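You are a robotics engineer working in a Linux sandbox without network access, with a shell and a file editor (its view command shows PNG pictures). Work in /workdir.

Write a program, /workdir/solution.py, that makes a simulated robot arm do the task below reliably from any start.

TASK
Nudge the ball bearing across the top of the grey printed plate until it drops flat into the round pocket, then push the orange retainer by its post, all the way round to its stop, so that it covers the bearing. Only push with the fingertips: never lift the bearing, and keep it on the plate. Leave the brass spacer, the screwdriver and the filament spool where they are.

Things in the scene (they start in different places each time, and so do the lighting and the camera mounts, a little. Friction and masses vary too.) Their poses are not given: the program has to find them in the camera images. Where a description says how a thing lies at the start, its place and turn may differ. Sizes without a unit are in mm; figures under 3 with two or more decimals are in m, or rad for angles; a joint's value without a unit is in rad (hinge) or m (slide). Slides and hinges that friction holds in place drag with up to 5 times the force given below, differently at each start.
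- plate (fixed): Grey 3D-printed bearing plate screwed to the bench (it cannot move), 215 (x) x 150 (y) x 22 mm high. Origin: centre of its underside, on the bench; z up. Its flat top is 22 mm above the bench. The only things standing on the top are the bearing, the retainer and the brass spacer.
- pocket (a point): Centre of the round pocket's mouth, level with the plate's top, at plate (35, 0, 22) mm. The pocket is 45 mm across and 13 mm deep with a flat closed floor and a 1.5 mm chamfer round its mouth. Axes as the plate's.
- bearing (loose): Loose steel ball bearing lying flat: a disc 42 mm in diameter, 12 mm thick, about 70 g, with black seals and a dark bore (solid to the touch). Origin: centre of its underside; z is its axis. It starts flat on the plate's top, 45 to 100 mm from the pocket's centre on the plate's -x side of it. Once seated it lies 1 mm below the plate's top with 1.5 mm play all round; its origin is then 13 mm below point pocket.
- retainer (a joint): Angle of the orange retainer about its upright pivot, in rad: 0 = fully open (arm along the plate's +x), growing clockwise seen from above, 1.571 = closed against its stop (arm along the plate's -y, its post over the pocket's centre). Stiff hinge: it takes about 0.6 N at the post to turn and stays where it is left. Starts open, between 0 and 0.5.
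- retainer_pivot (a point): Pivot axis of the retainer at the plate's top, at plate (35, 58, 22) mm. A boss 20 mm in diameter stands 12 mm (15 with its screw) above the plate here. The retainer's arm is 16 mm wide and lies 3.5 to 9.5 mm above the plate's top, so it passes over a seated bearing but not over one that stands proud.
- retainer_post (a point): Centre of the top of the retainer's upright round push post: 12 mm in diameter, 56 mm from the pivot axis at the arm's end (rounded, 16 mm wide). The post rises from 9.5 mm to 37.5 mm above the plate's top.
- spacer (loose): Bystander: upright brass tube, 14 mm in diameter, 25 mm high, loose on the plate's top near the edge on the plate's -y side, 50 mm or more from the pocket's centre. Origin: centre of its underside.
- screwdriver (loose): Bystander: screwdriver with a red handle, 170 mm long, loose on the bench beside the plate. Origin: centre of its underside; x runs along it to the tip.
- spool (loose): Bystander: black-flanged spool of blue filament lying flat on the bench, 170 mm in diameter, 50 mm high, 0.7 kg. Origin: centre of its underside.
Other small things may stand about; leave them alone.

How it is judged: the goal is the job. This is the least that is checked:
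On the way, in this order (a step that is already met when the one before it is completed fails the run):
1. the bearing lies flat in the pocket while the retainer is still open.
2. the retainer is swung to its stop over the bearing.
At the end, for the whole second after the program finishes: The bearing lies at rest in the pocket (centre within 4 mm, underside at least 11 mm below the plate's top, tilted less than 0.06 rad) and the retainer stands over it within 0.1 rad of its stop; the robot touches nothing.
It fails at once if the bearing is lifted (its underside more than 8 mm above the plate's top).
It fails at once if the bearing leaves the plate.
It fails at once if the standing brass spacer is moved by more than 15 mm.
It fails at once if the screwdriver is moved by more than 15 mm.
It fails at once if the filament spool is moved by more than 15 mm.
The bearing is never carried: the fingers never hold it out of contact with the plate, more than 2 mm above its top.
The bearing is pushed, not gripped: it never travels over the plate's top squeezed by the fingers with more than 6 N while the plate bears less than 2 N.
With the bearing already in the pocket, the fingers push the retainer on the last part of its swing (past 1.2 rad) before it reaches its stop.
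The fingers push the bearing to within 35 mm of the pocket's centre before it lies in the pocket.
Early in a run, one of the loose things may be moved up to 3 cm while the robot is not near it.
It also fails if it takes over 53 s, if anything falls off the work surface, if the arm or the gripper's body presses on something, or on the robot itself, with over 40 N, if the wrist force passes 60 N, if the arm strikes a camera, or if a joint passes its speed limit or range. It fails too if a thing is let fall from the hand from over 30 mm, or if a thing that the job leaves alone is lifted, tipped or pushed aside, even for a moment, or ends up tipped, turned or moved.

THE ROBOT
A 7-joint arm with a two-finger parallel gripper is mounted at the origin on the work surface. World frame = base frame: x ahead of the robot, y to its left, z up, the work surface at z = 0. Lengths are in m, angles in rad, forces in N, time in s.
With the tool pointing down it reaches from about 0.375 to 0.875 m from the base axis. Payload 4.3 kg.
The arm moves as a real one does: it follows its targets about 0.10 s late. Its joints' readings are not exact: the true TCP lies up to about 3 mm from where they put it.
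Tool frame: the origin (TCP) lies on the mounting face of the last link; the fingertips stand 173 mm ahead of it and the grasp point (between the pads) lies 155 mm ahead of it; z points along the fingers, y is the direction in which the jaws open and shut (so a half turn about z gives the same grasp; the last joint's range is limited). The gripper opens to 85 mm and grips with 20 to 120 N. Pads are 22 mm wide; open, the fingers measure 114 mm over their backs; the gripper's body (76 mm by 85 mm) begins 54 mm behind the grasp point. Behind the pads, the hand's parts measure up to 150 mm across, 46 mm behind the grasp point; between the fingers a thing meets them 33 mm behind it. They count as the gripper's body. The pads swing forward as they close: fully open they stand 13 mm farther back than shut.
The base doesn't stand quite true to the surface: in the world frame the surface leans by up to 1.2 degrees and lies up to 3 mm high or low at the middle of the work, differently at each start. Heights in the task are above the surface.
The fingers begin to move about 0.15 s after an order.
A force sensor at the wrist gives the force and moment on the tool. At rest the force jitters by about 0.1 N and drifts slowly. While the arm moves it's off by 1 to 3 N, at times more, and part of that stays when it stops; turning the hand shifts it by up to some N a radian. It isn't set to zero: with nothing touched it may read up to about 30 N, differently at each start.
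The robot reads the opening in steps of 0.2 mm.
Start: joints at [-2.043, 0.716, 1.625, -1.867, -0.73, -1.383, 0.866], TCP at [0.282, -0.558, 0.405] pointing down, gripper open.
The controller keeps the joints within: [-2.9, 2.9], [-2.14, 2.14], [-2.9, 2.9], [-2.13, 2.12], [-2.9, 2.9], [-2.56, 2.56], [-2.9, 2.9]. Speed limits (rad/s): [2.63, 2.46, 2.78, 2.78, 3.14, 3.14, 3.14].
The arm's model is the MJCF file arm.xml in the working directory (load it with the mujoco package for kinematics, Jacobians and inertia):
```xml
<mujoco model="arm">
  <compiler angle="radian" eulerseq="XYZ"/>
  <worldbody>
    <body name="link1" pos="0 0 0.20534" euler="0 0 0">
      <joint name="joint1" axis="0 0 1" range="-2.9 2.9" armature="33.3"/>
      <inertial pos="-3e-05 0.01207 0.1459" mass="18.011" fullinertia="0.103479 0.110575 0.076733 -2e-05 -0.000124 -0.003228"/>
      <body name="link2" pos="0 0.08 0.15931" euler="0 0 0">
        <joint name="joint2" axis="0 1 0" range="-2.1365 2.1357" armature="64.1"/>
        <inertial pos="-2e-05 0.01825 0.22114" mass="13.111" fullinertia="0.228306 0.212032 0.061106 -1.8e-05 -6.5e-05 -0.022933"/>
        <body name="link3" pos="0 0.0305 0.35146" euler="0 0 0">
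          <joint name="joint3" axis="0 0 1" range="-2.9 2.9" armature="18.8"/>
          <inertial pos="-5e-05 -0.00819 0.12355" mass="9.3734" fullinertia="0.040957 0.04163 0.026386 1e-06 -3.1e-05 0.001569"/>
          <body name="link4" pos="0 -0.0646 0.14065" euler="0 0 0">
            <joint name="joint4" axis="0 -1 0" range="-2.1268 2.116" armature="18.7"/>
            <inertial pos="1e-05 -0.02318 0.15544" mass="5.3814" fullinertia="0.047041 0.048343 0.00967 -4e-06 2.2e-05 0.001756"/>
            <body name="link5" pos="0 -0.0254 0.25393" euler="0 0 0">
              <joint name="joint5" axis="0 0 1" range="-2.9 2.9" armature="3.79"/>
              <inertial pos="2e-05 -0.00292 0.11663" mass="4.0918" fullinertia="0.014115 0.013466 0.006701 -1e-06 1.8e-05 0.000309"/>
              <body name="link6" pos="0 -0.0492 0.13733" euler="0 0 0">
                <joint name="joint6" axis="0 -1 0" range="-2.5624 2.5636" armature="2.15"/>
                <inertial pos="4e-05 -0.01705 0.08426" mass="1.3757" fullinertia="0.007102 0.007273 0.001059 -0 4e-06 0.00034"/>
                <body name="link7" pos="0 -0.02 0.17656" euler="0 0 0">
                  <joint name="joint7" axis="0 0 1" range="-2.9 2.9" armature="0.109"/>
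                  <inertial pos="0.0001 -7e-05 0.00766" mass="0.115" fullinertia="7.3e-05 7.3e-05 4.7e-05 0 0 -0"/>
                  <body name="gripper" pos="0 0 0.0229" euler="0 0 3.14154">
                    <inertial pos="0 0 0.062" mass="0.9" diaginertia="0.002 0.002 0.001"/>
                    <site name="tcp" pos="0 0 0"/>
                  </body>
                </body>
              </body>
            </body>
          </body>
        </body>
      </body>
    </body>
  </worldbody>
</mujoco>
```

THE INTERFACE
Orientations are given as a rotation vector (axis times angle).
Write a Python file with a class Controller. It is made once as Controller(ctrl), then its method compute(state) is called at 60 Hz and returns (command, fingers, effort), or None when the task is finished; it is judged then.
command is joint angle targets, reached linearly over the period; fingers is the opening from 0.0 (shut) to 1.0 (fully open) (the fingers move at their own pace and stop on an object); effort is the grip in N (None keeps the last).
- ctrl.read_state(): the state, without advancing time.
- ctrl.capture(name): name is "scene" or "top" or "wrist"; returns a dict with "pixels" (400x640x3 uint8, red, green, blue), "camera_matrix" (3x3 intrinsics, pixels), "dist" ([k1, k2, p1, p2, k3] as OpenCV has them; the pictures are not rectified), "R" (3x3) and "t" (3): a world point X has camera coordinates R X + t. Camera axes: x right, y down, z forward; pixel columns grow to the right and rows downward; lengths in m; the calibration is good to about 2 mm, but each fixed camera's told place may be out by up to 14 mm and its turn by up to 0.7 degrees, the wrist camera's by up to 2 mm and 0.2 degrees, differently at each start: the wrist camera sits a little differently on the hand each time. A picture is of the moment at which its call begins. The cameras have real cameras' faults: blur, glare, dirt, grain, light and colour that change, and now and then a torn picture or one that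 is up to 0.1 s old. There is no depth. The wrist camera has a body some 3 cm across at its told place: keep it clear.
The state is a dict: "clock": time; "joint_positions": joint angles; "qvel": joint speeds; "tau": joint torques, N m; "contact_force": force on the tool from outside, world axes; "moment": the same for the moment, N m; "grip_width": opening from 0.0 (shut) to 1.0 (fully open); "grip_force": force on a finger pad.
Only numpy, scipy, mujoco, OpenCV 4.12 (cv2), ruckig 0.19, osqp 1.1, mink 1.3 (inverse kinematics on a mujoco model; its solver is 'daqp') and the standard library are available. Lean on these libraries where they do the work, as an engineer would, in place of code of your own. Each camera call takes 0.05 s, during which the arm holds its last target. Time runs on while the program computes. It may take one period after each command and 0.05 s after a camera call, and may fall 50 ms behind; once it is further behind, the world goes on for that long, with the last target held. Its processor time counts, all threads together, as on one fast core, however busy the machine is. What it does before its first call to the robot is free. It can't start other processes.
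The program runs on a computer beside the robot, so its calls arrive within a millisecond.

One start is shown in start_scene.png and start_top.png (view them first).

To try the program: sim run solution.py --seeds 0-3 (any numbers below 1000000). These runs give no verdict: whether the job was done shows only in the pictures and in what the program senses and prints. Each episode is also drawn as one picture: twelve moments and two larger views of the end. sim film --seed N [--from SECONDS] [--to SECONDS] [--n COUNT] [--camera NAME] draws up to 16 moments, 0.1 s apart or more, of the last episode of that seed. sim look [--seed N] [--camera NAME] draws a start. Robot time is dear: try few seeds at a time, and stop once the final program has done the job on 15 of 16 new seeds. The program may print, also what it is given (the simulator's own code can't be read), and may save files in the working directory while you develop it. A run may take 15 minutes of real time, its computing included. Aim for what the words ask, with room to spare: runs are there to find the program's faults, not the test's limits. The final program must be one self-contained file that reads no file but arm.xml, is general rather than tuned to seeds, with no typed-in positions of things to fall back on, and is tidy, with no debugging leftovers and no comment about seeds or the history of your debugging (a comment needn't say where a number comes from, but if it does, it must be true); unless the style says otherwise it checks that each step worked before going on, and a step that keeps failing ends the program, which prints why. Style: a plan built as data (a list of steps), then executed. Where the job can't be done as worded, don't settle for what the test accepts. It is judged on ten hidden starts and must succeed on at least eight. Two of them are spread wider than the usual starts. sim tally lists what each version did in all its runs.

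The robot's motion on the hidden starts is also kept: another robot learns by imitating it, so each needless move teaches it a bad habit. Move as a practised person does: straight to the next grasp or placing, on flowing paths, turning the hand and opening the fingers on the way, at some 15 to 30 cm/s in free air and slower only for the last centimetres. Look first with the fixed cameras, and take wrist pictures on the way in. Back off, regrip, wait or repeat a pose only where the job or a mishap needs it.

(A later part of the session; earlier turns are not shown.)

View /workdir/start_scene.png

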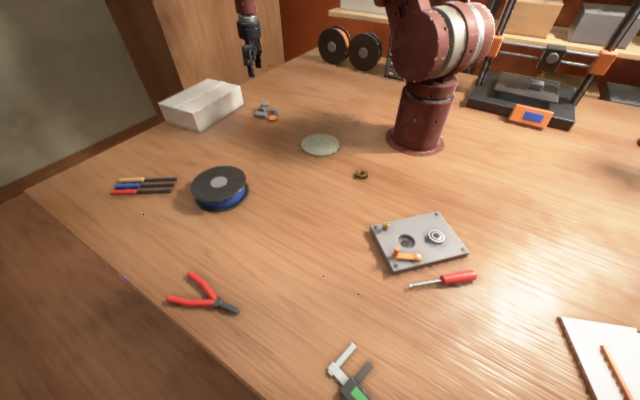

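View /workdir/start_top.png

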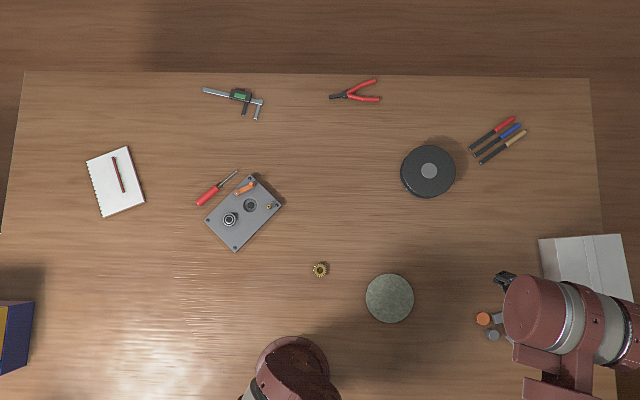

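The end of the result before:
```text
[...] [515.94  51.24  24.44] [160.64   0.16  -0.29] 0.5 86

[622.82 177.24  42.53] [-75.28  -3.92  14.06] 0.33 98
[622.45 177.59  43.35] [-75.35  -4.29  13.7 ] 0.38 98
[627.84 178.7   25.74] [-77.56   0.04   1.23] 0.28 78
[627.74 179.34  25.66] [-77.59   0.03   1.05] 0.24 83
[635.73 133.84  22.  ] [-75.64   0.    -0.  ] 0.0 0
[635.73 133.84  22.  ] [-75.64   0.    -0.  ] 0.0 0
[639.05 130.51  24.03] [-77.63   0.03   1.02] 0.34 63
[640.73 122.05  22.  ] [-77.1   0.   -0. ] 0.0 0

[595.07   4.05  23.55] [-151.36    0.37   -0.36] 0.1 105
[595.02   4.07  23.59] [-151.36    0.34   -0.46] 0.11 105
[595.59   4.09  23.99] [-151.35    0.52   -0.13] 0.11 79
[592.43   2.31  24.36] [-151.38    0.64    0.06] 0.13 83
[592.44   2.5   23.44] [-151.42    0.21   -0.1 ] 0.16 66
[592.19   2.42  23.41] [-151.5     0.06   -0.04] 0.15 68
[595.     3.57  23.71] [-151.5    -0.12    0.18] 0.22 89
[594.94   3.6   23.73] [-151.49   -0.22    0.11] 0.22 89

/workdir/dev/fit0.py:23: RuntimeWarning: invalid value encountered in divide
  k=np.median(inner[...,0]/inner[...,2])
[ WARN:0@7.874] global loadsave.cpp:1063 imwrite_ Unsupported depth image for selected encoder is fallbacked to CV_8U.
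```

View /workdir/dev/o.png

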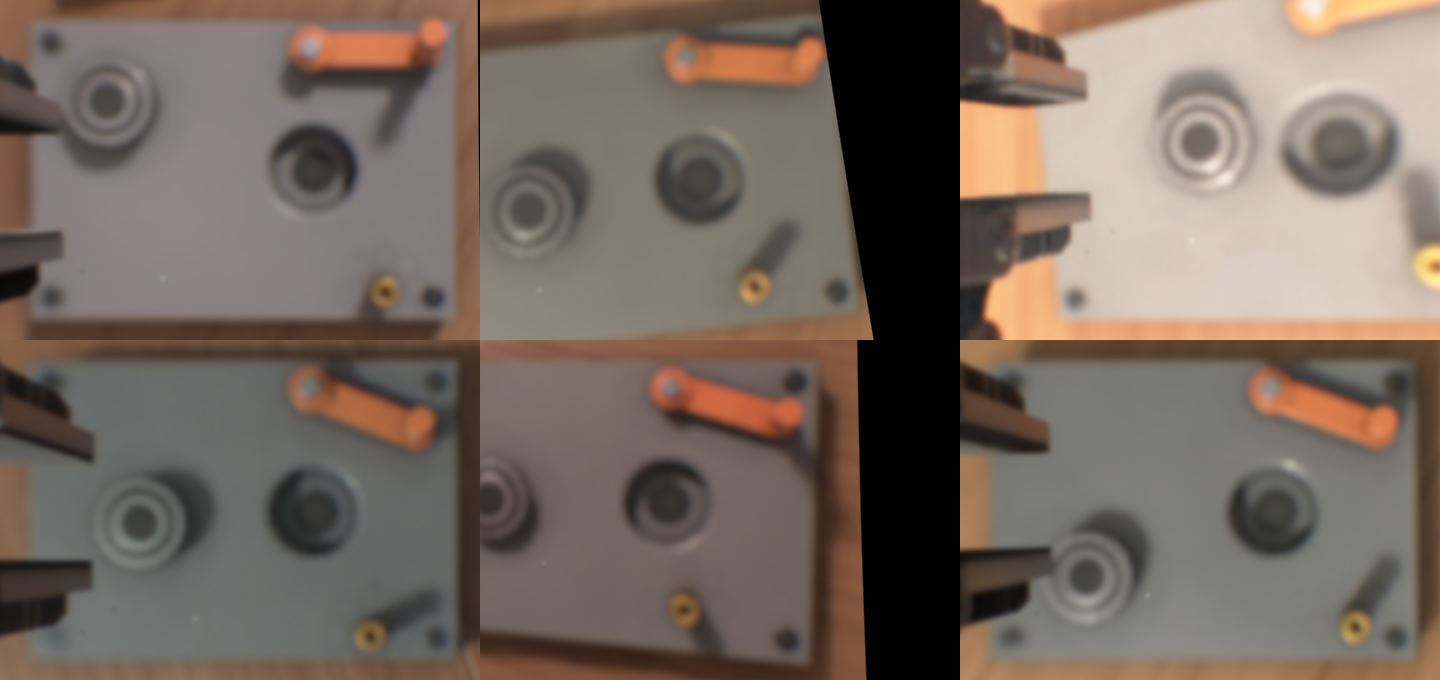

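```bash
cd /workdir; cat > solution.py <<'E'
"""Push the bearing into the plate's pocket, then swing the retainer shut over it.

The job is PLAN, a list of steps near the end of this file, which Controller executes.
Units are m, rad, N and s. The plate frame used here has its origin at the centre of the
plate's top. A hand pose is (x, y, z of the fingertips, yaw, swivel): the fingers always
point down, and the swivel (the angle of joint 3) settles the arm's spare freedom.
"""
from dataclasses import dataclass
from typing import Callable, NamedTuple

import cv2
import mink
import mujoco
import numpy as np
import ruckig
from scipy.spatial.transform import Rotation

cv2.setNumThreads(1)

# The workpiece, in the plate frame.
PLATE_HALF = np.array([0.1075, 0.075])
PLATE_HEIGHT = 0.022
POCKET = np.array([0.035, 0.0])
POCKET_DEPTH = 0.013
PIVOT = np.array([0.035, 0.058])
BOSS_RADIUS, BOSS_HEIGHT = 0.010, 0.015
ARM_TOP = 0.0095
POST_REACH, POST_RADIUS, POST_TOP = 0.056, 0.006, 0.0375
STOP_ANGLE = np.pi / 2
BEARING_RADIUS, BEARING_HEIGHT = 0.021, 0.012
SPACER_RADIUS, SPACER_HEIGHT = 0.007, 0.025

# Markings, as measured in wrist pictures.
SCREWS = [(sx * 0.0965, sy * 0.064) for sx in (-1, 1) for sy in (-1, 1)]
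SCREW_RADIUS, PIVOT_SCREW_RADIUS, FLOOR_DISC_RADIUS = 0.0055, 0.0045, 0.0105
BORE_RADIUS, SEAL_RADII = 0.008, (0.0125, 0.0155)

# The hand.
PERIOD = 1 / 60
TIP_LENGTH = 0.173
FULL_OPENING = 0.085
PAD_HALF_WIDTH = 0.011
FINGER_THICKNESS = 0.0145
GRIP_EFFORT = 20.0
CRADLE_GAP = 0.022      # the pads' edges, this far apart, keep the bearing centred as they push
CRADLE_DEPTH = PAD_HALF_WIDTH + np.sqrt(BEARING_RADIUS**2 - (CRADLE_GAP / 2)**2)

# Fingertip heights above the plate's top.
VIEW_HEIGHT, HOP_HEIGHT, LEAVE_HEIGHT = 0.16, 0.052, 0.11
HOVER_HEIGHT, BEARING_PUSH_HEIGHT, POST_PUSH_HEIGHT = 0.024, 0.0055, 0.022

TRAVEL_SPEED, NEAR_SPEED, PUSH_SPEED, CREEP_SPEED = 0.28, 0.2, 0.065, 0.018
STAND_OFF = 0.009       # the fingers come down this far behind what they will push
CREEP_LENGTH = 0.007    # a push slows down this far before its expected end...
OVERRUN = 0.004         # ...and may go this far beyond it
STOP_FORCE, BLOCKED_FORCE = 5.0, 12.0
ATTEMPTS = 3


class StepFailed(Exception):
    """A step did not have its effect; the message says why."""


def heading(angle):
    return np.stack([np.cos(angle), np.sin(angle)], -1)


def direction(vector):
    return np.arctan2(vector[..., 1], vector[..., 0])


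def wrap(angle):
    return (angle + np.pi) % (2 * np.pi) - np.pi


def at_height(xy, z):
    xy = np.asarray(xy, float)
    return np.concatenate([xy, np.full(xy.shape[:-1] + (1,), z)], -1)


def grid(centre, half_size, cell):
    """Square-celled 2D points round a centre, indexed [row (y), column (x)]."""
    nx, ny = np.round(np.broadcast_to(half_size, 2) / cell).astype(int)
    return np.stack(np.meshgrid(np.arange(-nx, nx + 1), np.arange(-ny, ny + 1)), -1) * cell + centre


# ------------------------------------------------------------------ seeing

class Plate:
    """Pose of the plate: position of its top's centre, then yaw, pitch and roll."""

    def __init__(self, pose):
        self.pose = np.array(pose, float)
        self.yaw = self.pose[3]
        self.axes = Rotation.from_euler("ZYX", self.pose[3:]).as_matrix()

    def to_world(self, points):
        return points @ self.axes.T + self.pose[:3]

    def to_local(self, points):
        return (points - self.pose[:3]) @ self.axes


class Picture:
    """One camera picture, read at points in the world."""

    def __init__(self, ctrl, camera):
        self.shot = ctrl.capture(camera)
        self.on_wrist = camera == "wrist"
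        self.position = -self.shot["R"].T @ self.shot["t"]
        self.pixels = cv2.GaussianBlur(self.shot["pixels"].astype(np.float32) + 4, (0, 0),
                                       1.0 if self.on_wrist else 0.6)

    def project(self, points):
        local = points @ self.shot["R"].T + self.shot["t"]
        x, y = np.moveaxis(local[..., :2] / np.maximum(local[..., 2:], 1e-3), -1, 0)
        k1, k2, p1, p2, k3 = self.shot["dist"]
        r2 = np.minimum(x * x + y * y, 2.0)
        gain = 1 + r2 * (k1 + r2 * (k2 + r2 * k3))
        bent = np.stack([x * gain + 2 * p1 * x * y + p2 * (r2 + 2 * x * x),
                         y * gain + 2 * p2 * x * y + p1 * (r2 + 2 * y * y)], -1)
        matrix = self.shot["camera_matrix"]
        return bent * matrix.diagonal()[:2] + matrix[:2, 2]

    def read(self, points):
        """Colours at a 2D array of points, and which of the points are in view."""
        uv = self.project(points).astype(np.float32)
        u, v = uv[..., 0], uv[..., 1]
        rows, columns = self.pixels.shape[:2]
        if self.on_wrist:   # the nearly shut hand fills the bottom of the picture
            rows = np.interp(np.abs(u - 303), [45, 75, 160, 300], [241, 285, 295, 375])
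        seen = (u > 1) & (u < columns - 2) & (v > 1) & (v < rows - 2)
        return cv2.remap(self.pixels, uv, None, cv2.INTER_LINEAR, borderMode=cv2.BORDER_REPLICATE), seen


def warmth(colours):
    """High on the bench and the retainer, low on the plate, and much the same in shadow."""
    return np.log(colours[..., 0] / colours[..., 2])


def plate_likeness(picture, points):
    """About +0.5 where the picture is mid grey, -0.5 on wood and 0 out of view."""
    colours, seen = picture.read(points)
    if not seen.any():
        return np.zeros(seen.shape, np.float32)
    warm, light = warmth(colours), colours[..., 1]
    wood = np.percentile(warm[seen], 75 if picture.on_wrist else 50)
    grey = np.clip((1 - warm / max(wood, 0.1)) / 0.8, 0, 1)
    if not picture.on_wrist:
        relative = light / cv2.blur(light, (61, 61))
        grey *= np.interp(relative, [0.4, 0.6, 1.3, 1.6], [0, 1, 1, 0])
    return ((grey - 0.5) * seen).astype(np.float32)


def outline_kernel(yaw, cell):
    """Filter that answers to a plate-sized patch: its rim minus its surroundings."""
    points = grid(0, 0.155, cell) @ np.stack([heading(yaw), heading(yaw + np.pi / 2)]).T
    outside = (np.abs(points) - PLATE_HALF).max(-1)
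    rim, around = (outside < 0) & (outside > -0.022), (outside > 0) & (outside < 0.022)
    return (rim / rim.sum() - around / around.sum()).astype(np.float32)


def slide_to_plate(picture, plate):
    """The given pose, shifted by up to 5 cm to where the picture shows the plate's outline."""
    cell = 0.004
    kernel = outline_kernel(0.0, cell)
    points = plate.to_world(at_height(grid(0, 0.205, cell), 0))
    score = cv2.matchTemplate(plate_likeness(picture, points), kernel, cv2.TM_CCORR)
    column, row = np.array(cv2.minMaxLoc(score)[3]) + len(kernel) // 2
    return Plate([*points[row, column], *plate.pose[3:]])


def plate_edges(camera):
    """Points and outward normals of the plate's edges as seen from a place in its frame,
    with, for each, whether it is an edge of colour rather than of brightness."""
    edges = []
    for axis in (0, 1):
        along = np.arange(0.005 - PLATE_HALF[1 - axis], PLATE_HALF[1 - axis], 0.005)
        for normal in (np.eye(2)[axis], -np.eye(2)[axis]):
            side_shows = camera[:2] @ normal > PLATE_HALF[axis]
            points = normal * PLATE_HALF + along[:, None] * np.eye(2)[1 - axis]
            edges.append((at_height(points, -PLATE_HEIGHT * side_shows), np.tile(normal, (len(along), 1)), True))
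    spokes = heading(np.arange(16) * np.pi / 8)
    edges.append((at_height(PIVOT + PIVOT_SCREW_RADIUS * spokes, BOSS_HEIGHT), spokes, True))
    edges.append((at_height(POCKET + FLOOR_DISC_RADIUS * spokes, -POCKET_DEPTH), spokes, False))
    edges += [(at_height(screw + SCREW_RADIUS * spokes[::2], 0), spokes[::2], False) for screw in SCREWS]
    points, normals, coloured = zip(*edges)
    return np.vstack(points), at_height(np.vstack(normals), 0), np.repeat(coloured, [len(p) for p in points])


def edge_offsets(picture, plate, points, normals, coloured, reach):
    """How far along its normal each edge point is found, and whether it is found at all."""
    steps = np.linspace(-reach, reach, 25)
    colours, seen = picture.read(plate.to_world(points[:, None] + steps[:, None] * normals[:, None]))
    face, face_seen = picture.read(plate.to_world(at_height(grid(0, PLATE_HALF * 0.8, 0.008), 0)))
    if not face_seen.any():
        return np.zeros(len(points)), np.zeros(len(points), bool)
    red, green, blue = np.median(face[face_seen], 0)
    signal = np.where(coloured[:, None], colours[..., 0] / red - colours[..., 2] / blue, colours[..., 1] / green)
    slope = cv2.GaussianBlur(np.gradient(signal, steps, axis=1), (7, 1), 0)
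    peak, each = slope[:, 1:-1].argmax(1) + 1, np.arange(len(points))
    before, top, after = (slope[each, peak + k] for k in (-1, 0, 1))
    between = (before - after) / np.minimum(2 * (before - 2 * top + after), -1e-9)
    found = seen.all(1) & (top >= np.maximum(before, after)) & (top > (15 if picture.on_wrist else 8))
    return steps[peak] + between * (steps[1] - steps[0]), found


def fit_plate(picture, guess):
    """Refine a plate pose on the picture's edges. Returns it and the share of edge points that agree."""
    if picture.on_wrist:
        reaches, spread = (0.012, 0.006, 0.004), np.array([0.02, 0.02, 0.02, 0.05, 0.006, 0.006])
    else:
        reaches, spread = (0.016, 0.010), np.array([0.02, 0.02, 1e-4, 0.1, 1e-4, 1e-4])
    prior, plate, nudge = np.r_[guess.pose[:4], 0, 0], guess, 1e-4
    points, normals, coloured = plate_edges(plate.to_local(picture.position))
    for reach in reaches:
        offsets, found = edge_offsets(picture, plate, points, normals, coloured, reach)
        model, normal = points[found], normals[found]
        expected = picture.project(plate.to_world(model))
        tangent = picture.project(plate.to_world(model + nudge * np.cross(normal, [0, 0, 1]))) - expected
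        across = heading(direction(tangent) + np.pi / 2)

        def shift(world):
            return ((picture.project(world) - expected) * across).sum(1)

        error = shift(plate.to_world(model + offsets[found, None] * normal))
        jacobian = np.stack([shift(Plate(plate.pose + d).to_world(model)) for d in nudge * np.eye(6)], 1) / nudge
        change = np.zeros(6)
        for scale in np.geomspace(reach * 600, 0.7, 8):
            weighted = jacobian.T / (1 + ((error - jacobian @ change) / scale)**2)**2
            change = np.linalg.solve(weighted @ jacobian + np.diag(spread**-2),
                                     weighted @ error + (prior - plate.pose) / spread**2)
        plate = Plate(plate.pose + change)
    in_view = picture.read(plate.to_world(points[None]))[1].sum()
    return plate, (np.abs(error - jacobian @ change) < 1.0).sum() / max(in_view, 60)


def find_retainer(picture, plate):
    """The retainer's angle and how strongly its orange arm stands out there."""
    angles = np.arange(-0.15, STOP_ANGLE + 0.2, 0.01)
    along, across = (g.ravel() for g in np.meshgrid(np.arange(0.016, 0.047, 0.003),
                                                   np.arange(-0.0135, 0.014, 0.001)))
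    points = (PIVOT + along[:, None] * heading(-angles)[:, None]
              + across[:, None] * heading(np.pi / 2 - angles)[:, None])
    colours, seen = picture.read(plate.to_world(at_height(points, ARM_TOP)))
    warm, on_arm = warmth(colours), np.abs(across) < 0.008
    inside, beside = seen & on_arm, seen & ~on_arm
    contrast = ((warm * inside).sum(1) / np.maximum(inside.sum(1), 1)
                - (warm * beside).sum(1) / np.maximum(beside.sum(1), 1))
    contrast[seen.mean(1) < 0.4] = 0
    return angles[contrast.argmax()], contrast.max()


def ring_scores(picture, plate, points, cell):
    """Likeness (-1 to 1) to the bearing's face round each of a grid of points, less its border."""
    radius = np.linalg.norm(grid(0, 0.019, cell), axis=-1)
    dark = (radius < BORE_RADIUS) | ((radius > SEAL_RADII[0]) & (radius < SEAL_RADII[1]))
    blur = 0.0012 if picture.on_wrist else 0.002
    face = cv2.GaussianBlur((~dark).astype(np.float32), (0, 0), blur / cell)
    disc = (radius < 0.0185).astype(np.float32)
    face = disc * (face - face[disc > 0].mean())
    colours, seen = picture.read(plate.to_world(points))
    light = np.log(colours[..., 1])
    light = (light - light.mean()).astype(np.float32)
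    seen = seen.astype(np.float32)

    def total(image, kernel):
        return cv2.matchTemplate(image, kernel, cv2.TM_CCORR)

    count = np.maximum(total(seen, disc), 1)
    mean = total(light * seen, disc) / count
    variance = np.maximum(total(light * light * seen, disc) / count - mean**2, 0.06**2)
    covariance = (total(light * seen, face) - mean * total(seen, face)) / count
    scores = covariance / np.sqrt(variance * (face**2).sum() / disc.sum()) * (count > 0.6 * disc.sum())
    border = len(disc) // 2
    return scores, points[border:-border, border:-border]


def best_place(scores, points):
    """Score and plate (x, y) of the peak of a score map."""
    _, score, _, (column, row) = cv2.minMaxLoc(scores)
    near = np.s_[max(row - 2, 0):row + 3, max(column - 2, 0):column + 3]
    weights = np.maximum(scores[near] - 0.85 * score, 1e-9)
    return score, np.average(points[near][..., :2].reshape(-1, 2), 0, weights.ravel())


def find_loose_bearing(views):
    """Score and place of the bearing lying on the plate's top, from (picture, plate) pairs."""
    cell = 0.0012
    points = at_height(grid(0, PLATE_HALF + 0.01, cell), BEARING_HEIGHT)
    maps = [ring_scores(picture, plate, points, cell) for picture, plate in views]
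    scores, points = np.mean([scores for scores, _ in maps], 0), maps[0][1]
    scores[np.linalg.norm(points[..., :2] - POCKET, axis=-1) < 0.009] = 0
    return best_place(scores, points)


def find_pocketed_bearing(picture, plate):
    """Score of a bearing in the pocket, and which way its low side lies (None if it lies flat)."""
    cell = 0.001
    points = grid(POCKET, 0.024, cell)
    flat = ring_scores(picture, plate, at_height(points, BEARING_HEIGHT - POCKET_DEPTH), cell)[0].max()
    results = [(flat, None)]
    lean = np.arcsin(POCKET_DEPTH / (2 * BEARING_RADIUS))
    for low_side in np.arange(8) * np.pi / 4:
        axes = Rotation.from_rotvec(at_height(lean * heading(low_side + np.pi / 2), 0)).as_matrix()
        face = at_height(grid(0, 0.027, cell), BEARING_HEIGHT) @ axes.T + at_height(POCKET, -POCKET_DEPTH / 2)
        results.append((ring_scores(picture, plate, face, cell)[0].max(), low_side))
    return max(results, key=lambda result: result[0])


def find_spacer(picture, plate):
    """Place of the brass spacer on the plate, or None if it is not in view."""
    cell = 0.0015
    points = at_height(grid([0, -0.04], [PLATE_HALF[0], 0.045], cell), SPACER_HEIGHT)
    colours, seen = picture.read(plate.to_world(points))
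    yellow = np.log(colours[..., 1] / colours[..., 2])
    radius = np.linalg.norm(grid(0, 0.012, cell), axis=-1)
    ring, around = (radius > 0.003) & (radius < SPACER_RADIUS), (radius > 0.009) & (radius < 0.012)
    scores = cv2.filter2D(yellow, -1, (ring / ring.sum() - around / around.sum()).astype(np.float32))
    score, place = best_place(scores * cv2.erode(seen.astype(np.uint8), np.ones((9, 9))), points)
    return place if score > 0.15 else None


class BenchSearch:
    """Finds the plate anywhere in the arm's reach, in the fixed cameras' pictures."""

    def __init__(self):
        cell = 0.007
        self.points = at_height(grid([0.55, 0], [0.52, 0.75], cell), PLATE_HEIGHT)
        self.yaws = np.radians(np.arange(0, 180, 10))
        self.kernels = [outline_kernel(yaw, cell) for yaw in self.yaws]
        self.in_reach = np.abs(np.linalg.norm(self.points[..., :2], axis=-1) - 0.6) < 0.3

    def candidates(self, pictures):
        slack = np.ones((5, 5))     # the cameras' calibrations disagree by a few cells
        likenesses = [plate_likeness(picture, self.points) for picture in pictures]
        scores = np.array([sum(cv2.dilate(cv2.filter2D(likeness, -1, kernel), slack) for likeness in likenesses)
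                           for kernel in self.kernels]) * self.in_reach
        for _ in range(3):
            turn, row, column = np.unravel_index(scores.argmax(), scores.shape)
            yield self.points[row, column], self.yaws[turn]
            scores[:, np.linalg.norm(self.points - self.points[row, column], axis=-1) < 0.1] = 0

    def find(self, pictures):
        """(picture, plate) for each picture that shows the plate with its retainer."""
        for centre, yaw in self.candidates(pictures):
            rough = [slide_to_plate(picture, Plate([*centre, yaw, 0, 0])) for picture in pictures]
            options = []
            for flip in (0, np.pi):
                views, evidence = [], 0
                for picture, guess in zip(pictures, rough):
                    plate, agreement = fit_plate(picture, Plate(guess.pose + [0, 0, 0, flip, 0, 0]))
                    contrast = find_retainer(picture, plate)[1]
                    if agreement > 0.4 and contrast > 0.15:
                        views.append((picture, plate))
                        evidence += contrast
                options.append((evidence, views))
            views = max(options, key=lambda option: option[0])[1]
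            if views:
                return views
        return []


# ------------------------------------------------------------------ moving

class Kinematics:
    """Joint angles for hand poses."""

    def __init__(self):
        model = mujoco.MjModel.from_xml_path("arm.xml")
        self.ranges = model.jnt_range * [1, 1] + [0.02, -0.02]
        self.configuration = mink.Configuration(model)
        self.limits = [mink.ConfigurationLimit(model, min_distance_from_limits=0.02)]
        self.tool = mink.FrameTask("tcp", "site", position_cost=10.0, orientation_cost=3.0)
        self.swivel = mink.PostureTask(model, cost=0.05 * np.eye(7)[2])

    def hand_pose(self, joints):
        self.configuration.update(joints)
        tool = self.configuration.get_transform_frame_to_world("tcp", "site").as_matrix()
        return np.r_[tool[:3, 3] + TIP_LENGTH * tool[:3, 2], direction(tool[:2, 0]), joints[2]]

    def solve(self, pose, joints, iterations=2):
        down = mink.SO3.from_z_radians(pose[3]) @ mink.SO3.from_x_radians(np.pi)
        self.tool.set_target(mink.SE3.from_rotation_and_translation(down, pose[:3] + [0, 0, TIP_LENGTH]))
        self.swivel.set_target(np.full(7, pose[4]))
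        self.configuration.update(joints)
        for _ in range(iterations):
            step = mink.solve_ik(self.configuration, [self.tool, self.swivel], 1.0, "daqp",
                                 damping=1e-6, limits=self.limits)
            self.configuration.integrate_inplace(step, 1.0)
        return self.configuration.q

    def postures(self, places):
        """For each swivel that reaches all the places: (swivel, the least room that joints 1 to 6
        have to their limits, and at each place the hand's yaw with joint 7 at zero)."""
        found = []
        solutions = [np.array([direction(place), 0.7, 0, -1.8, 0, -0.6, 0]) for place in places]
        for number, swivel in enumerate(np.arange(0.3, -1.3, -0.3)):
            yaws, room = [], np.inf
            for k, place in enumerate(places):
                pose = np.r_[place, direction(place) + 0.9 * swivel, swivel]
                joints = solutions[k] = self.solve(pose, solutions[k], 3 if number else 5)
                reached = self.hand_pose(joints)
                miss = np.linalg.norm(reached[:3] - place) > 0.005 or abs(joints[2] - swivel) > 0.05
                room = min(room, -1 if miss else (self.ranges[:, 1] - np.abs(joints))[:6].min())
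                yaws.append(pose[3] + wrap(reached[3] - pose[3]) + joints[6])
            if room > 0:
                found.append((swivel, room, np.array(yaws)))
        return found


class Stroke:
    """A jerk-limited move from rest to rest along path(u), u from 0 to 1."""

    def __init__(self, path, speed):
        self.path, self.start, self.time = path, path(0.0), 0.0
        steps = np.diff([path(u) for u in np.linspace(0, 1, 9)], axis=0)
        self.length = max(np.linalg.norm(steps[:, :3], axis=1).sum(), 1e-5)
        turn, swivel = np.abs(steps[:, 3:]).sum(0)
        size = max(self.length, 0.07 * turn, 0.3 * swivel)
        request = ruckig.InputParameter(1)
        request.current_position, request.target_position = [0.0], [1.0]
        request.max_velocity = [1 / max(self.length / speed, turn / 1.7, swivel / 0.8)]
        request.max_acceleration, request.max_jerk = [0.7 / size], [3.5 / size]
        self.profile = ruckig.Trajectory(1)
        ruckig.Ruckig(1).calculate(request, self.profile)

    @property
    def time_left(self):
        return self.profile.duration - self.time

    @property
    def progress(self):
        return self.profile.at_time(min(self.time, self.profile.duration))[0][0]

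    @property
    def distance_left(self):
        return (1 - self.progress) * self.length


class Hand:
    """The commanded hand pose: a sum of strokes, which blend where they overlap in time."""

    def __init__(self, pose):
        self.pose, self.goal, self.strokes = pose.copy(), pose.copy(), []
        self.gap = FULL_OPENING

    def follow(self, path, speed):
        stroke = Stroke(path, speed)
        self.goal = self.goal + path(1.0) - stroke.start
        self.strokes.append(stroke)
        return stroke

    def move_by(self, change, speed):
        return self.follow(lambda u: u * np.asarray(change), speed)

    def move_to(self, pose, speed):
        return self.move_by(pose - self.goal, speed)

    def halt(self):
        self.goal, self.strokes = self.pose.copy(), []

    def advance(self):
        for stroke in self.strokes:
            stroke.time += PERIOD
        self.strokes = [stroke for stroke in self.strokes if stroke.time_left > 0]
        self.pose = self.goal - sum(s.path(1.0) - s.path(s.progress) for s in self.strokes)


class Route:
    """The bearing's way to the pocket: straight, or bent just enough to clear what stands near."""

    def __init__(self, start, obstacles):
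        self.start = start
        chord = POCKET - start
        best = -np.inf
        for bend in sorted(np.arange(-5, 6) * 0.1, key=abs):
            self.via = start + chord / 2 + bend * np.array([-chord[1], chord[0]])
            room = min(self.clearance(obstacles), 0.005)
            if room > best:
                best, via = room, self.via
        self.via, self.room = via, best

    def fingers(self, u, ahead=0.0):
        """Place and heading of the fingers when the bearing is a share u of the way along."""
        u = np.asarray(u)[..., None]
        bearing = (1 - u)**2 * self.start + 2 * u * (1 - u) * self.via + u**2 * POCKET
        angle = direction((1 - u) * (self.via - self.start) + u * (POCKET - self.via))
        return bearing + (ahead - CRADLE_DEPTH) * heading(angle), angle

    def clearance(self, obstacles):
        along = np.linspace(0, 1, 15)
        places, angles = self.fingers(along, np.r_[-STAND_OFF, np.zeros(14)][:, None])
        bearings = self.fingers(along, CRADLE_DEPTH)[0]
        room = (PLATE_HALF - np.abs(bearings)).min() - 0.005
        for centre, radius in obstacles:
            offset = centre - places
            local = np.stack([(offset * heading(angles + turn)).sum(1) for turn in (0, np.pi / 2)], 1)
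            beyond = np.maximum(np.abs(local) - [PAD_HALF_WIDTH, CRADLE_GAP / 2 + FINGER_THICKNESS], 0)
            room = min(room, np.linalg.norm(beyond, axis=1).min() - radius,
                       np.linalg.norm(bearings[2:] - centre, axis=1).min() - radius - BEARING_RADIUS)
        return room


def behind_post(angle, gap=0.0):
    """Place of the shut fingers, a pad's edge this gap behind the post, and the way they push."""
    push = -angle - np.pi / 2
    return PIVOT + POST_REACH * heading(-angle) - (POST_RADIUS + PAD_HALF_WIDTH + gap) * heading(push), push


# ------------------------------------------------------------------ the job

class Job:
    """What is known of the scene, and the actions and checks that the plan is made of.

    An action is a generator that yields once a control period. It may return while its last
    stroke is still running out, so that the next action's first stroke blends with it.
    """

    def __init__(self, ctrl):
        self.ctrl, self.kinematics, self.search = ctrl, Kinematics(), BenchSearch()
        self.joints = np.array(ctrl.read_state()["joint_positions"])
        self.hand = Hand(self.kinematics.hand_pose(self.joints))
        self.forces, self.sightings = [], []
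        self.plate = self.bearing = self.spacer = self.retainer = self.route = None
        self.seated = self.stop_felt = False
        self.yaw_offset = self.swivel = 0.0

    def command(self):
        self.hand.advance()
        self.joints = self.kinematics.solve(self.hand.pose, self.joints)
        return self.joints, self.hand.gap / FULL_OPENING, GRIP_EFFORT

    def sense(self, state):
        self.forces = self.forces[-11:] + [np.array(state["contact_force"])]

    def force(self, periods=2):
        return np.mean(self.forces[-periods:], 0)

    def pose(self, place, push, height):
        """Hand pose over a place on the plate, for pushing in a direction given in its frame."""
        return np.r_[self.plate.to_world(at_height(place, height)),
                     self.plate.yaw + push + self.yaw_offset, self.swivel]

    def choose_posture(self, stations, half_turns):
        """Pick the swivel and the hand's turn that pass the (place, push, height) stations with
        room to the joint limits and the least motion. Odd half turns push with the far pad edge."""
        places = [self.plate.to_world(at_height(place, height)) for place, _, height in stations]
        pushes = self.plate.yaw + np.unwrap([push for _, push, _ in stations])
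        options = []
        for swivel, room, neutral in self.kinematics.postures(places):
            for offset in np.pi * np.array(half_turns):
                wrist_room = self.kinematics.ranges[6, 1] - np.abs(neutral - pushes - offset).max()
                motion = abs(pushes[0] + offset - self.hand.goal[3]) + 2 * abs(swivel - self.hand.goal[4])
                cramp = 20 * max(0.2 - room, 0) + 6 * max(0.4 - wrist_room, 0)
                if wrist_room > 0:
                    options.append((motion + cramp, swivel, offset))
        if not options:
            raise StepFailed("the plate is out of the arm's reach")
        _, self.swivel, self.yaw_offset = min(options)

    def until(self, done):
        while not done():
            yield

    def carefully_until(self, done):
        """Wait as until() does, but stop the hand if it runs into something."""
        free = self.force(12)
        while not done():
            if np.linalg.norm(self.force() - free) > BLOCKED_FORCE:
                self.hand.halt()
                raise StepFailed("the fingers met an unexpected resistance")
            yield

    def look(self):
        """Take a wrist picture and refine the plate's pose by it. Returns the view, or None."""
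        picture = Picture(self.ctrl, "wrist")
        plate, agreement = fit_plate(picture, self.plate if self.sightings else slide_to_plate(picture, self.plate))
        if agreement < 0.5:
            return None
        self.sightings.append(plate.pose)
        self.plate = Plate(np.median(self.sightings[-3:], 0))   # outvotes a stale or torn picture
        return picture, plate

    def note_bearing(self, view):
        """Update where the bearing lies; says whether it was seen."""
        score, place = find_loose_bearing([view])
        inside_score, low_side = (0, None)
        if score < 0.6 or np.linalg.norm(place - POCKET) < 0.015:
            inside_score, low_side = find_pocketed_bearing(*view)
        if max(score, inside_score) < 0.6:
            return False
        self.seated = inside_score > score and low_side is None
        if not self.seated:
            self.bearing = place if score >= inside_score else POCKET - 0.008 * heading(low_side)
        return True

    def note_retainer(self, view):
        angle, contrast = find_retainer(*view)
        if contrast > 0.25:
            self.retainer = angle
        return contrast > 0.25

    def look_for(self, note, what):
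        """Take wrist pictures until one shows the thing that note() records."""
        for _ in range(5):
            view = self.look()
            if view and note(view):
                return view
            for _ in range(8):
                yield
        raise StepFailed(f"the wrist camera does not show {what}")

    def plan_route(self):
        obstacles = [(PIVOT, BOSS_RADIUS)] + ([] if self.spacer is None else [(self.spacer, SPACER_RADIUS)])
        self.route = Route(self.bearing, obstacles)

    def rise_to(self, height):
        climb = height - self.plate.to_local(self.hand.goal[:3])[2]
        return self.hand.move_by([0, 0, max(climb, 0), 0, 0], NEAR_SPEED)

    def above(self, height):
        return lambda: self.plate.to_local(self.hand.pose[:3])[2] > height

    # Actions

    def survey(self):
        yield
        views = self.search.find([Picture(self.ctrl, camera) for camera in ("top", "scene")])
        if not views:
            raise StepFailed("the fixed cameras do not show the plate")
        self.plate = Plate(np.mean([plate.pose for _, plate in views], 0))
        self.retainer = find_retainer(*views[0])[0]
        self.bearing = find_loose_bearing(views)[1]
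        if self.bearing[0] > POCKET[0] - BEARING_RADIUS:    # not the bearing: look on the side it starts on
            self.bearing = np.array([-PLATE_HALF[0] / 3, 0])

    def fly_over_plate(self):
        self.hand.gap = CRADLE_GAP
        self.rise_to(VIEW_HEIGHT)
        self.plan_route()
        start, end = self.route.fingers(0, -STAND_OFF), self.route.fingers(1)
        view = (0.8 * self.bearing + 0.2 * POCKET, start[1], VIEW_HEIGHT)
        self.choose_posture([view, (*start, 0), (*end, 0)], half_turns=(-4, -2, 0, 2))
        yield from self.until(self.above(HOP_HEIGHT))
        flight = self.hand.move_to(self.pose(*view), TRAVEL_SPEED)
        yield from self.until(lambda: flight.time_left < 0.25)
        view = yield from self.look_for(self.note_bearing, "the plate and the bearing")
        self.note_retainer(view)
        self.spacer = find_spacer(*view)

    def get_behind_bearing(self):
        if self.seated:
            return

        def aim(height, speed):
            self.plan_route()
            return self.hand.move_to(self.pose(*self.route.fingers(0, -STAND_OFF), height), speed)

        descent = aim(HOVER_HEIGHT, NEAR_SPEED)
        for distance_left in (0.6 * descent.length, 0.015):
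            yield from self.until(lambda: descent.distance_left < distance_left)
            view = self.look()
            if view:
                self.note_bearing(view)
                correction = aim(HOVER_HEIGHT, NEAR_SPEED)
        yield from self.until(lambda: np.linalg.norm((self.hand.goal - self.hand.pose)[:4] * [1, 1, 0.5, 0.03]) < 0.003)
        if self.route.room < 0:
            raise StepFailed("there is no clear way from the bearing to the pocket")
        lowering = aim(BEARING_PUSH_HEIGHT, PUSH_SPEED)
        yield from self.carefully_until(lambda: lowering.time_left < 0.15)

    def push_bearing(self):
        if self.seated:
            return

        def station(u):
            return self.pose(*self.route.fingers(u, -STAND_OFF * (1 - u) - CREEP_LENGTH * u), BEARING_PUSH_HEIGHT)

        stations = np.array([station(u) for u in np.linspace(0, 1, 41)])
        push = self.hand.follow(polyline(stations), PUSH_SPEED)
        yield from self.carefully_until(lambda: push.time_left < 0.17)
        creep = self.hand.move_to(self.pose(*self.route.fingers(1, OVERRUN), BEARING_PUSH_HEIGHT), CREEP_SPEED)
        yield from self.carefully_until(lambda: creep.time_left <= 0)
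        view = yield from self.look_for(self.note_bearing, "the bearing")
        self.note_retainer(view)

    def get_behind_post(self):
        self.hand.gap = 0.0
        self.rise_to(HOP_HEIGHT)
        start = behind_post(self.retainer, STAND_OFF)
        self.choose_posture([(*start, POST_PUSH_HEIGHT), (*behind_post(STOP_ANGLE), POST_PUSH_HEIGHT)],
                            half_turns=range(-4, 5))
        yield from self.until(self.above(0.018))
        hop = self.hand.move_to(self.pose(*start, HOP_HEIGHT), NEAR_SPEED)
        yield from self.until(lambda: hop.distance_left < 0.006)
        lowering = self.hand.move_to(self.pose(*start, POST_PUSH_HEIGHT), NEAR_SPEED)
        yield from self.carefully_until(lambda: lowering.time_left < 0.2)

    def swing_retainer(self):
        last = max(STOP_ANGLE - CREEP_LENGTH / POST_REACH, self.retainer)
        stations = np.array([self.pose(*behind_post(self.retainer + u * (last - self.retainer), STAND_OFF * (1 - u)**2),
                                       POST_PUSH_HEIGHT) for u in np.linspace(0, 1, 41)])
        swing = self.hand.follow(polyline(stations), PUSH_SPEED)
        yield from self.carefully_until(lambda: swing.time_left < 0.17)
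        end = self.pose(*behind_post(STOP_ANGLE, -2 * OVERRUN), POST_PUSH_HEIGHT)
        self.hand.move_to(end, CREEP_SPEED)
        forward = at_height(heading(self.plate.yaw + behind_post(STOP_ANGLE)[1]), 0)
        dragging, self.stop_felt = self.force(12), False
        while self.hand.strokes and not self.stop_felt:
            yield
            self.stop_felt = (dragging - self.force()) @ forward > STOP_FORCE
        self.hand.halt()

    def withdraw(self):
        backward = -heading(self.plate.yaw + behind_post(STOP_ANGLE)[1])
        release = self.hand.move_by(np.r_[STAND_OFF * backward, 0, 0, 0], NEAR_SPEED)
        yield from self.until(lambda: release.progress > 0.4)
        self.rise_to(LEAVE_HEIGHT)
        yield from self.until(lambda: not self.hand.strokes)
        yield from self.look_for(self.note_retainer, "the retainer")

    # Checks

    def check_seated(self):
        if not self.seated:
            raise StepFailed("the bearing does not lie flat in the pocket")

    def check_shut(self):
        if self.retainer < STOP_ANGLE - 0.06:
            raise StepFailed(f"the retainer stands at {self.retainer:.2f} rad, short of its stop")
        if not self.stop_felt:
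            raise StepFailed("the retainer's stop was not felt")


def polyline(points):
    shares = np.linspace(0, 1, len(points))
    return lambda u: np.array([np.interp(u, shares, column) for column in points.T])


class Step(NamedTuple):
    name: str
    action: Callable            # raises StepFailed if it cannot see or feel what it needs
    check: Callable | None      # raises StepFailed if the action did not have its effect
    retry_from: str


PLAN = [
    Step("find the plate", Job.survey, None, "find the plate"),
    Step("fly over the plate", Job.fly_over_plate, None, "fly over the plate"),
    Step("get behind the bearing", Job.get_behind_bearing, None, "fly over the plate"),
    Step("push the bearing home", Job.push_bearing, Job.check_seated, "fly over the plate"),
    Step("get behind the post", Job.get_behind_post, None, "get behind the post"),
    Step("swing the retainer shut", Job.swing_retainer, None, "get behind the post"),
    Step("withdraw", Job.withdraw, Job.check_shut, "get behind the post"),
]


class Controller:
    def __init__(self, ctrl):
        self.job = Job(ctrl)
        self.run = self.execute(PLAN)

    def execute(self, plan):
        names = [step.name for step in plan]
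        failures = dict.fromkeys(names, 0)
        index = 0
        while index < len(plan):
            step = plan[index]
            try:
                yield from step.action(self.job)
                if step.check:
                    step.check(self.job)
                index += 1
            except StepFailed as reason:
                failures[step.name] += 1
                print(f"Step '{step.name}' failed: {reason}.")
                if failures[step.name] == ATTEMPTS:
                    print(f"Giving up after {ATTEMPTS} attempts.")
                    return
                index = names.index(step.retry_from)
        print("Done: the bearing is in the pocket and the retainer is shut.")

    def compute(self, state):
        self.job.sense(state)
        try:
            next(self.run)
        except StopIteration:
            return None
        return self.job.command()
E
cat > dev/off1.py <<'E'
import sys;sys.path.insert(0,'.')
from solution import *
import pickle,glob,time
np.set_printoptions(precision=2,suppress=True,linewidth=200)
class C:
    def __init__(s,x):s.x=x
    def capture(s,n):return s.x
def pic(x,n):return Picture(C(x),n)
def show(p):return f"{p.pose[:3]*1e3} {np.degrees(p.pose[3:])}"
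if __name__=='__main__':
  S=BenchSearch();prof=[]
  for f in sorted(glob.glob('dev/p[01]_*.pkl')):
    d=pickle.load(open(f,'rb'));t=time.process_time()
    V=S.find([pic(d[n],n) for n in('top','scene')]);print(f,'t',round(time.process_time()-t,3))
    for p,pl in V:
        s,b=find_loose_bearing([(p,pl)]);print('  ',show(pl),round(fit_plate(p,pl)[1],2),np.array(find_retainer(p,pl)),round(s,2),b*1e3)
    if not V:continue
    s,b=find_loose_bearing(V);print('   both',round(s,2),b*1e3)
    pl=Plate(np.mean([p.pose for _,p in V],0))
    for k,(st,sh) in enumerate(d.get('shots',[])[1::2]):
        t=time.process_time();p=pic(sh,'wrist')
        pl,a=fit_plate(p,pl if k else slide_to_plate(p,pl));t1=time.process_time();s,b=find_loose_bearing([(p,pl)]);t2=time.process_time();sp=find_spacer(p,pl)
        print('    w',show(pl),round(a,2),np.array(find_retainer(p,pl)),round(s,2),b*1e3,None if sp is None else sp*1e3,'pk %.2f'%find_pocketed_bearing(p,pl)[0],np.array([t1-t,t2-t1,time.process_time()-t2])*1e3)
        if k==1:
            r=np.arange(0,.024,.001);c,ok=p.read(pl.to_world(at_height(b+r[:,None,None]*heading(np.linspace(-1.5,1.5,20))[None],.012)));m=c[...,1].mean(1);prof.append(m/m.max())
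  print(np.array(prof))
E
python3 dev/off1.py
```

```text
dev/p0_1799216366758.pkl t 0.303
   [507.25  72.02  22.  ] [161.32  -0.    -0.  ] 0.96 [0.37 0.58] 0.7 [-47.27  -6.27]
   [528.62  54.59  21.99] [161.76   0.    -0.  ] 0.96 [0.48 0.41] 0.72 [ 55.28 -61.64]
   both 0.7 [-47.16  -6.31]
dev/p0_1799216366903.pkl t 0.411
   [615.96 -96.79  22.  ] [185.35   0.    -0.  ] 0.99 [0.   0.57] 0.64 [-93.5  -63.99]
   [ 591.25 -103.84   22.01] [185.89  -0.     0.  ] 0.81 [0.08 0.3 ] 0.77 [ 90.42 -65.49]
   both 0.59 [-18.33   9.74]
dev/p0_1799216369377.pkl t 0.406
   [525.95  44.77  22.01] [212.93   0.    -0.  ] 0.93 [0.14 0.67] 0.72 [-94.06 -63.48]
   [512.85  51.96  21.99] [213.31   0.     0.  ] 0.85 [0.16 0.48] 0.72 [ 83.68 -59.52]
   both 0.54 [-96.76 -61.77]
dev/p0_1799216369407.pkl t 0.39
   [641.91 -67.55  22.  ] [29.64 -0.   -0.  ] 0.96 [0.   0.63] 0.63 [-64.67  33.16]
   [643.47 -54.88  22.  ] [29.8 -0.  -0. ] 0.94 [0.03 0.44] 0.61 [-64.1   31.46]
   both 0.61 [-64.36  32.56]
dev/p0_1799216379665.pkl t 0.366
   [630.71 176.96  22.01] [283.43   0.    -0.  ] 0.78 [0.19 0.46] 0.69 [-59.23  -4.42]
   both 0.69 [-59.23  -4.42]
dev/p0_1799216380269.pkl t 0.391
   [587.74   2.64  22.  ] [208.56  -0.     0.  ] 0.95 [0.36 0.67] 0.68 [-91.83 -62.25]
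   [585.31  -1.    22.01] [209.48  -0.    -0.  ] 0.73 [0.31 0.48] 0.72 [ 74.45 -51.42]
   both 0.61 [-52.88 -32.  ]
dev/p0_1799216382403.pkl t 0.394
   [464.64 120.56  22.  ] [261.44   0.    -0.  ] 0.97 [0.12 0.67] 0.7 [-18.72  26.33]
   [453.25 129.34  22.01] [261.53   0.    -0.  ] 0.81 [0.01 0.47] 0.72 [-96.73 -54.75]
   both 0.62 [-17.84  25.92]
dev/p0_1799216382772.pkl t 0.366
   [590.75 -94.18  22.  ] [315.24   0.    -0.  ] 0.98 [0.32 0.68] 0.68 [-95.27  62.91]
   [599.48 -91.66  22.01] [315.95   0.    -0.  ] 0.99 [0.21 0.41] 0.72 [-94.59 -55.06]
   both 0.63 [-36.36  -0.96]
dev/p1_1799216617823.pkl t 0.355
   [641.91 -67.55  22.  ] [29.64 -0.   -0.  ] 0.96 [0.   0.63] 0.63 [-64.67  33.16]
   [643.47 -54.88  22.  ] [29.8 -0.  -0. ] 0.94 [0.03 0.44] 0.61 [-64.1   31.46]
   both 0.61 [-64.36  32.56]
    w [634.27 -57.21  24.21] [29.08 -0.12  0.09] 0.79 [0.03 0.59] 0.73 [-62.08  32.78] [ 69.85 -57.46] pk 0.41 [37.13 14.42 74.63]
    w [635.23 -57.28  23.83] [29.14 -0.26  0.04] 0.76 [0.04 0.57] 0.72 [-62.54  32.84] [ 68.89 -57.39] pk 0.38 [36.81 15.43 88.62]
    w [635.56 -57.56  23.25] [29.09 -0.44  0.01] 0.74 [0.41 0.14] 0.69 [-62.52  32.87] None pk 0.34 [35.39 14.41 79.95]
    w [635.19 -57.43  23.65] [28.99 -0.29  0.06] 0.72 [0.04 0.56] 0.6 [-36.22  33.63] [ 69.97 -57.18] pk 0.33 [32.13 15.92 82.52]
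dev/p1_1799216619825.pkl t 0.435
   [525.95  44.77  22.01] [212.93   0.    -0.  ] 0.93 [0.14 0.67] 0.72 [-94.06 -63.48]
   [512.85  51.96  21.99] [213.31   0.     0.  ] 0.85 [0.16 0.48] 0.72 [ 83.68 -59.52]
   both 0.54 [-96.76 -61.77]
    w [509.75  44.35  22.7 ] [212.46   0.26  -0.06] 0.79 [0.16 0.64] 0.6 [-91.69 -61.28] [ 54.36 -52.28] pk 0.39 [36.64 13.54 71.95]
    w [509.53  44.18  23.24] [212.51   0.16  -0.14] 0.75 [0.17 0.63] 0.59 [-91.66 -60.56] [ 53.35 -52.03] pk 0.37 [29.37 15.19 73.73]
    w [509.64  44.16  22.66] [212.63   0.03  -0.16] 0.69 [1.03 0.05] 0.64 [-92.1  -59.47] None pk 0.36 [28.64 14.75 70.21]
    w [509.73  44.02  21.97] [212.53   0.25  -0.02] 0.72 [0.17 0.65] 0.53 [ 89.76 -60.37] [ 53.55 -52.28] pk 0.34 [29.2  12.75 73.21]
dev/p1_1799216619990.pkl t 0.338
   [615.96 -96.79  22.  ] [185.35   0.    -0.  ] 0.99 [0.   0.57] 0.64 [-93.5  -63.99]
   [ 591.25 -103.84   22.01] [185.89  -0.     0.  ] 0.81 [0.08 0.3 ] 0.77 [ 90.42 -65.49]
   both 0.59 [-18.33   9.74]
    w [605.24 -95.45  25.41] [185.55  -0.12   0.08] 0.84 [0.   0.27] 0.65 [-17.97   8.17] [ 64.25 -50.15] pk 0.47 [35.71 14.18 77.48]
    w [604.72 -95.28  26.57] [185.44   0.12   0.06] 0.66 [0.   0.21] 0.69 [-18.4    8.12] [ 63.35 -49.68] pk 0.42 [31.67 11.17 55.47]
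    w [605.25 -95.28  26.15] [185.49   0.16  -0.08] 0.67 [0.01 0.18] 0.69 [-18.02   7.99] None pk 0.38 [19.73 10.71 67.29]
    w [605.39 -95.08  25.03] [185.62   0.09  -0.11] 0.62 [0.  0.2] 0.56 [ 94.94 -60.58] [ 63.94 -49.62] pk 0.42 [32.01 17.48 85.89]
dev/p1_1799216620163.pkl t 0.444
   [507.25  72.02  22.  ] [161.32  -0.    -0.  ] 0.96 [0.37 0.58] 0.7 [-47.27  -6.27]
   [528.62  54.59  21.99] [161.76   0.    -0.  ] 0.96 [0.48 0.41] 0.72 [ 55.28 -61.64]
   both 0.7 [-47.16  -6.31]
    w [515.62  51.15  23.42] [160.84  -0.22   0.07] 0.76 [0.34 0.64] 0.72 [-45.56  -6.74] [ 65.21 -58.84] pk 0.36 [41.21 14.65 83.82]
    w [514.26  52.17  24.64] [160.87  -0.35   0.04] 0.75 [0.38 0.66] 0.8 [-46.39  -6.74] [ 62.84 -58.61] pk 0.33 [31.91 16.34 92.35]
    w [514.52  52.2   24.38] [160.89  -0.21   0.01] 0.66 [0.4  0.66] 0.65 [ 72.41 -51.87] [ 62.35 -58.66] pk 0.31 [33.02 17.6  82.34]
    w [515.62  51.26  24.34] [160.73  -0.01   0.01] 0.62 [0.36 0.68] 0.52 [ 73.71 -53.15] [ 65.15 -58.71] pk 0.34 [29.3  14.18 81.56]
dev/p1_1799216649177.pkl t 0.392
   [630.71 176.96  22.01] [283.43   0.    -0.  ] 0.78 [0.19 0.46] 0.69 [-59.23  -4.42]
   both 0.69 [-59.23  -4.42]
    w [627.59 181.48  25.38] [282.21   0.27   0.03] 0.73 [0.28 0.65] 0.66 [-56.96  -3.38] [ 48.73 -49.18] pk 0.32 [42.42 15.24 87.86]
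    w [627.61 180.02  25.29] [282.54   0.4   -0.01] 0.74 [0.29 0.69] 0.78 [-57.06  -2.49] [ 46.72 -49.1 ] pk 0.30 [33.3  17.8  98.44]
    w [627.97 179.52  24.94] [282.53   0.29  -0.02] 0.76 [0.33 0.67] 0.43 [39.51 43.49] [ 45.95 -49.35] pk 0.29 [34.86 21.22 88.69]
    w [628.1  180.94  24.34] [282.33   0.45   0.03] 0.72 [0.28 0.64] 0.45 [ 34.54 -46.67] [ 48.13 -48.42] pk 0.32 [34.29 17.3  77.99]
dev/p1_1799216649498.pkl t 0.392
   [587.74   2.64  22.  ] [208.56  -0.     0.  ] 0.95 [0.36 0.67] 0.68 [-91.83 -62.25]
   [585.31  -1.    22.01] [209.48  -0.    -0.  ] 0.73 [0.31 0.48] 0.72 [ 74.45 -51.42]
   both 0.61 [-52.88 -32.  ]
    w [594.8    3.87  23.29] [208.59  -0.21   0.  ] 0.76 [0.32 0.68] 0.68 [-88.56 -60.59] [ 76.03 -53.48] pk 0.35 [41.01 14.01 76.02]
    w [593.59   3.13  24.26] [208.64  -0.27   0.06] 0.75 [0.35 0.7 ] 0.72 [-88.53 -60.2 ] [ 74.04 -53.23] pk 0.32 [29.2  12.26 68.07]
    w [593.72   3.15  23.6 ] [208.54  -0.1   -0.06] 0.74 [0.36 0.66] 0.79 [-52.76 -33.18] None pk 0.29 [27.36 12.49 69.27]
    w [594.78   3.55  23.47] [208.51   0.19  -0.05] 0.7 [0.32 0.68] 0.52 [ 79.97 -44.5 ] [ 75.74 -53.29] pk 0.30 [27.28 11.72 72.79]
[[0.58 0.58 0.58 0.58 0.58 0.58 0.6  0.65 0.74 0.86 0.95 1.   0.99 0.92 0.83 0.77 0.8  0.88 0.96 1.   0.98 0.91 0.83 0.77]
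 [0.72 0.72 0.73 0.75 0.78 0.83 0.88 0.92 0.96 0.98 1.   1.   1.   1.   1.   0.99 0.99 0.99 0.99 0.99 0.99 0.99 0.99 0.99]
 [0.54 0.54 0.54 0.54 0.54 0.54 0.55 0.59 0.68 0.8  0.92 0.99 1.   0.93 0.84 0.76 0.78 0.87 0.96 1.   0.97 0.9  0.82 0.77]
 [0.58 0.58 0.57 0.57 0.57 0.58 0.61 0.69 0.81 0.92 0.99 1.   0.94 0.84 0.74 0.74 0.82 0.9  0.94 0.92 0.84 0.73 0.63 0.58]
 [0.56 0.56 0.56 0.57 0.57 0.58 0.63 0.73 0.85 0.95 1.   1.   0.94 0.84 0.78 0.79 0.85 0.91 0.94 0.92 0.85 0.78 0.72 0.71]
 [0.65 0.65 0.67 0.72 0.77 0.83 0.88 0.92 0.96 0.98 1.   1.   1.   1.   1.   0.99 0.99 0.97 0.95 0.93 0.91 0.89 0.88 0.88]]
```

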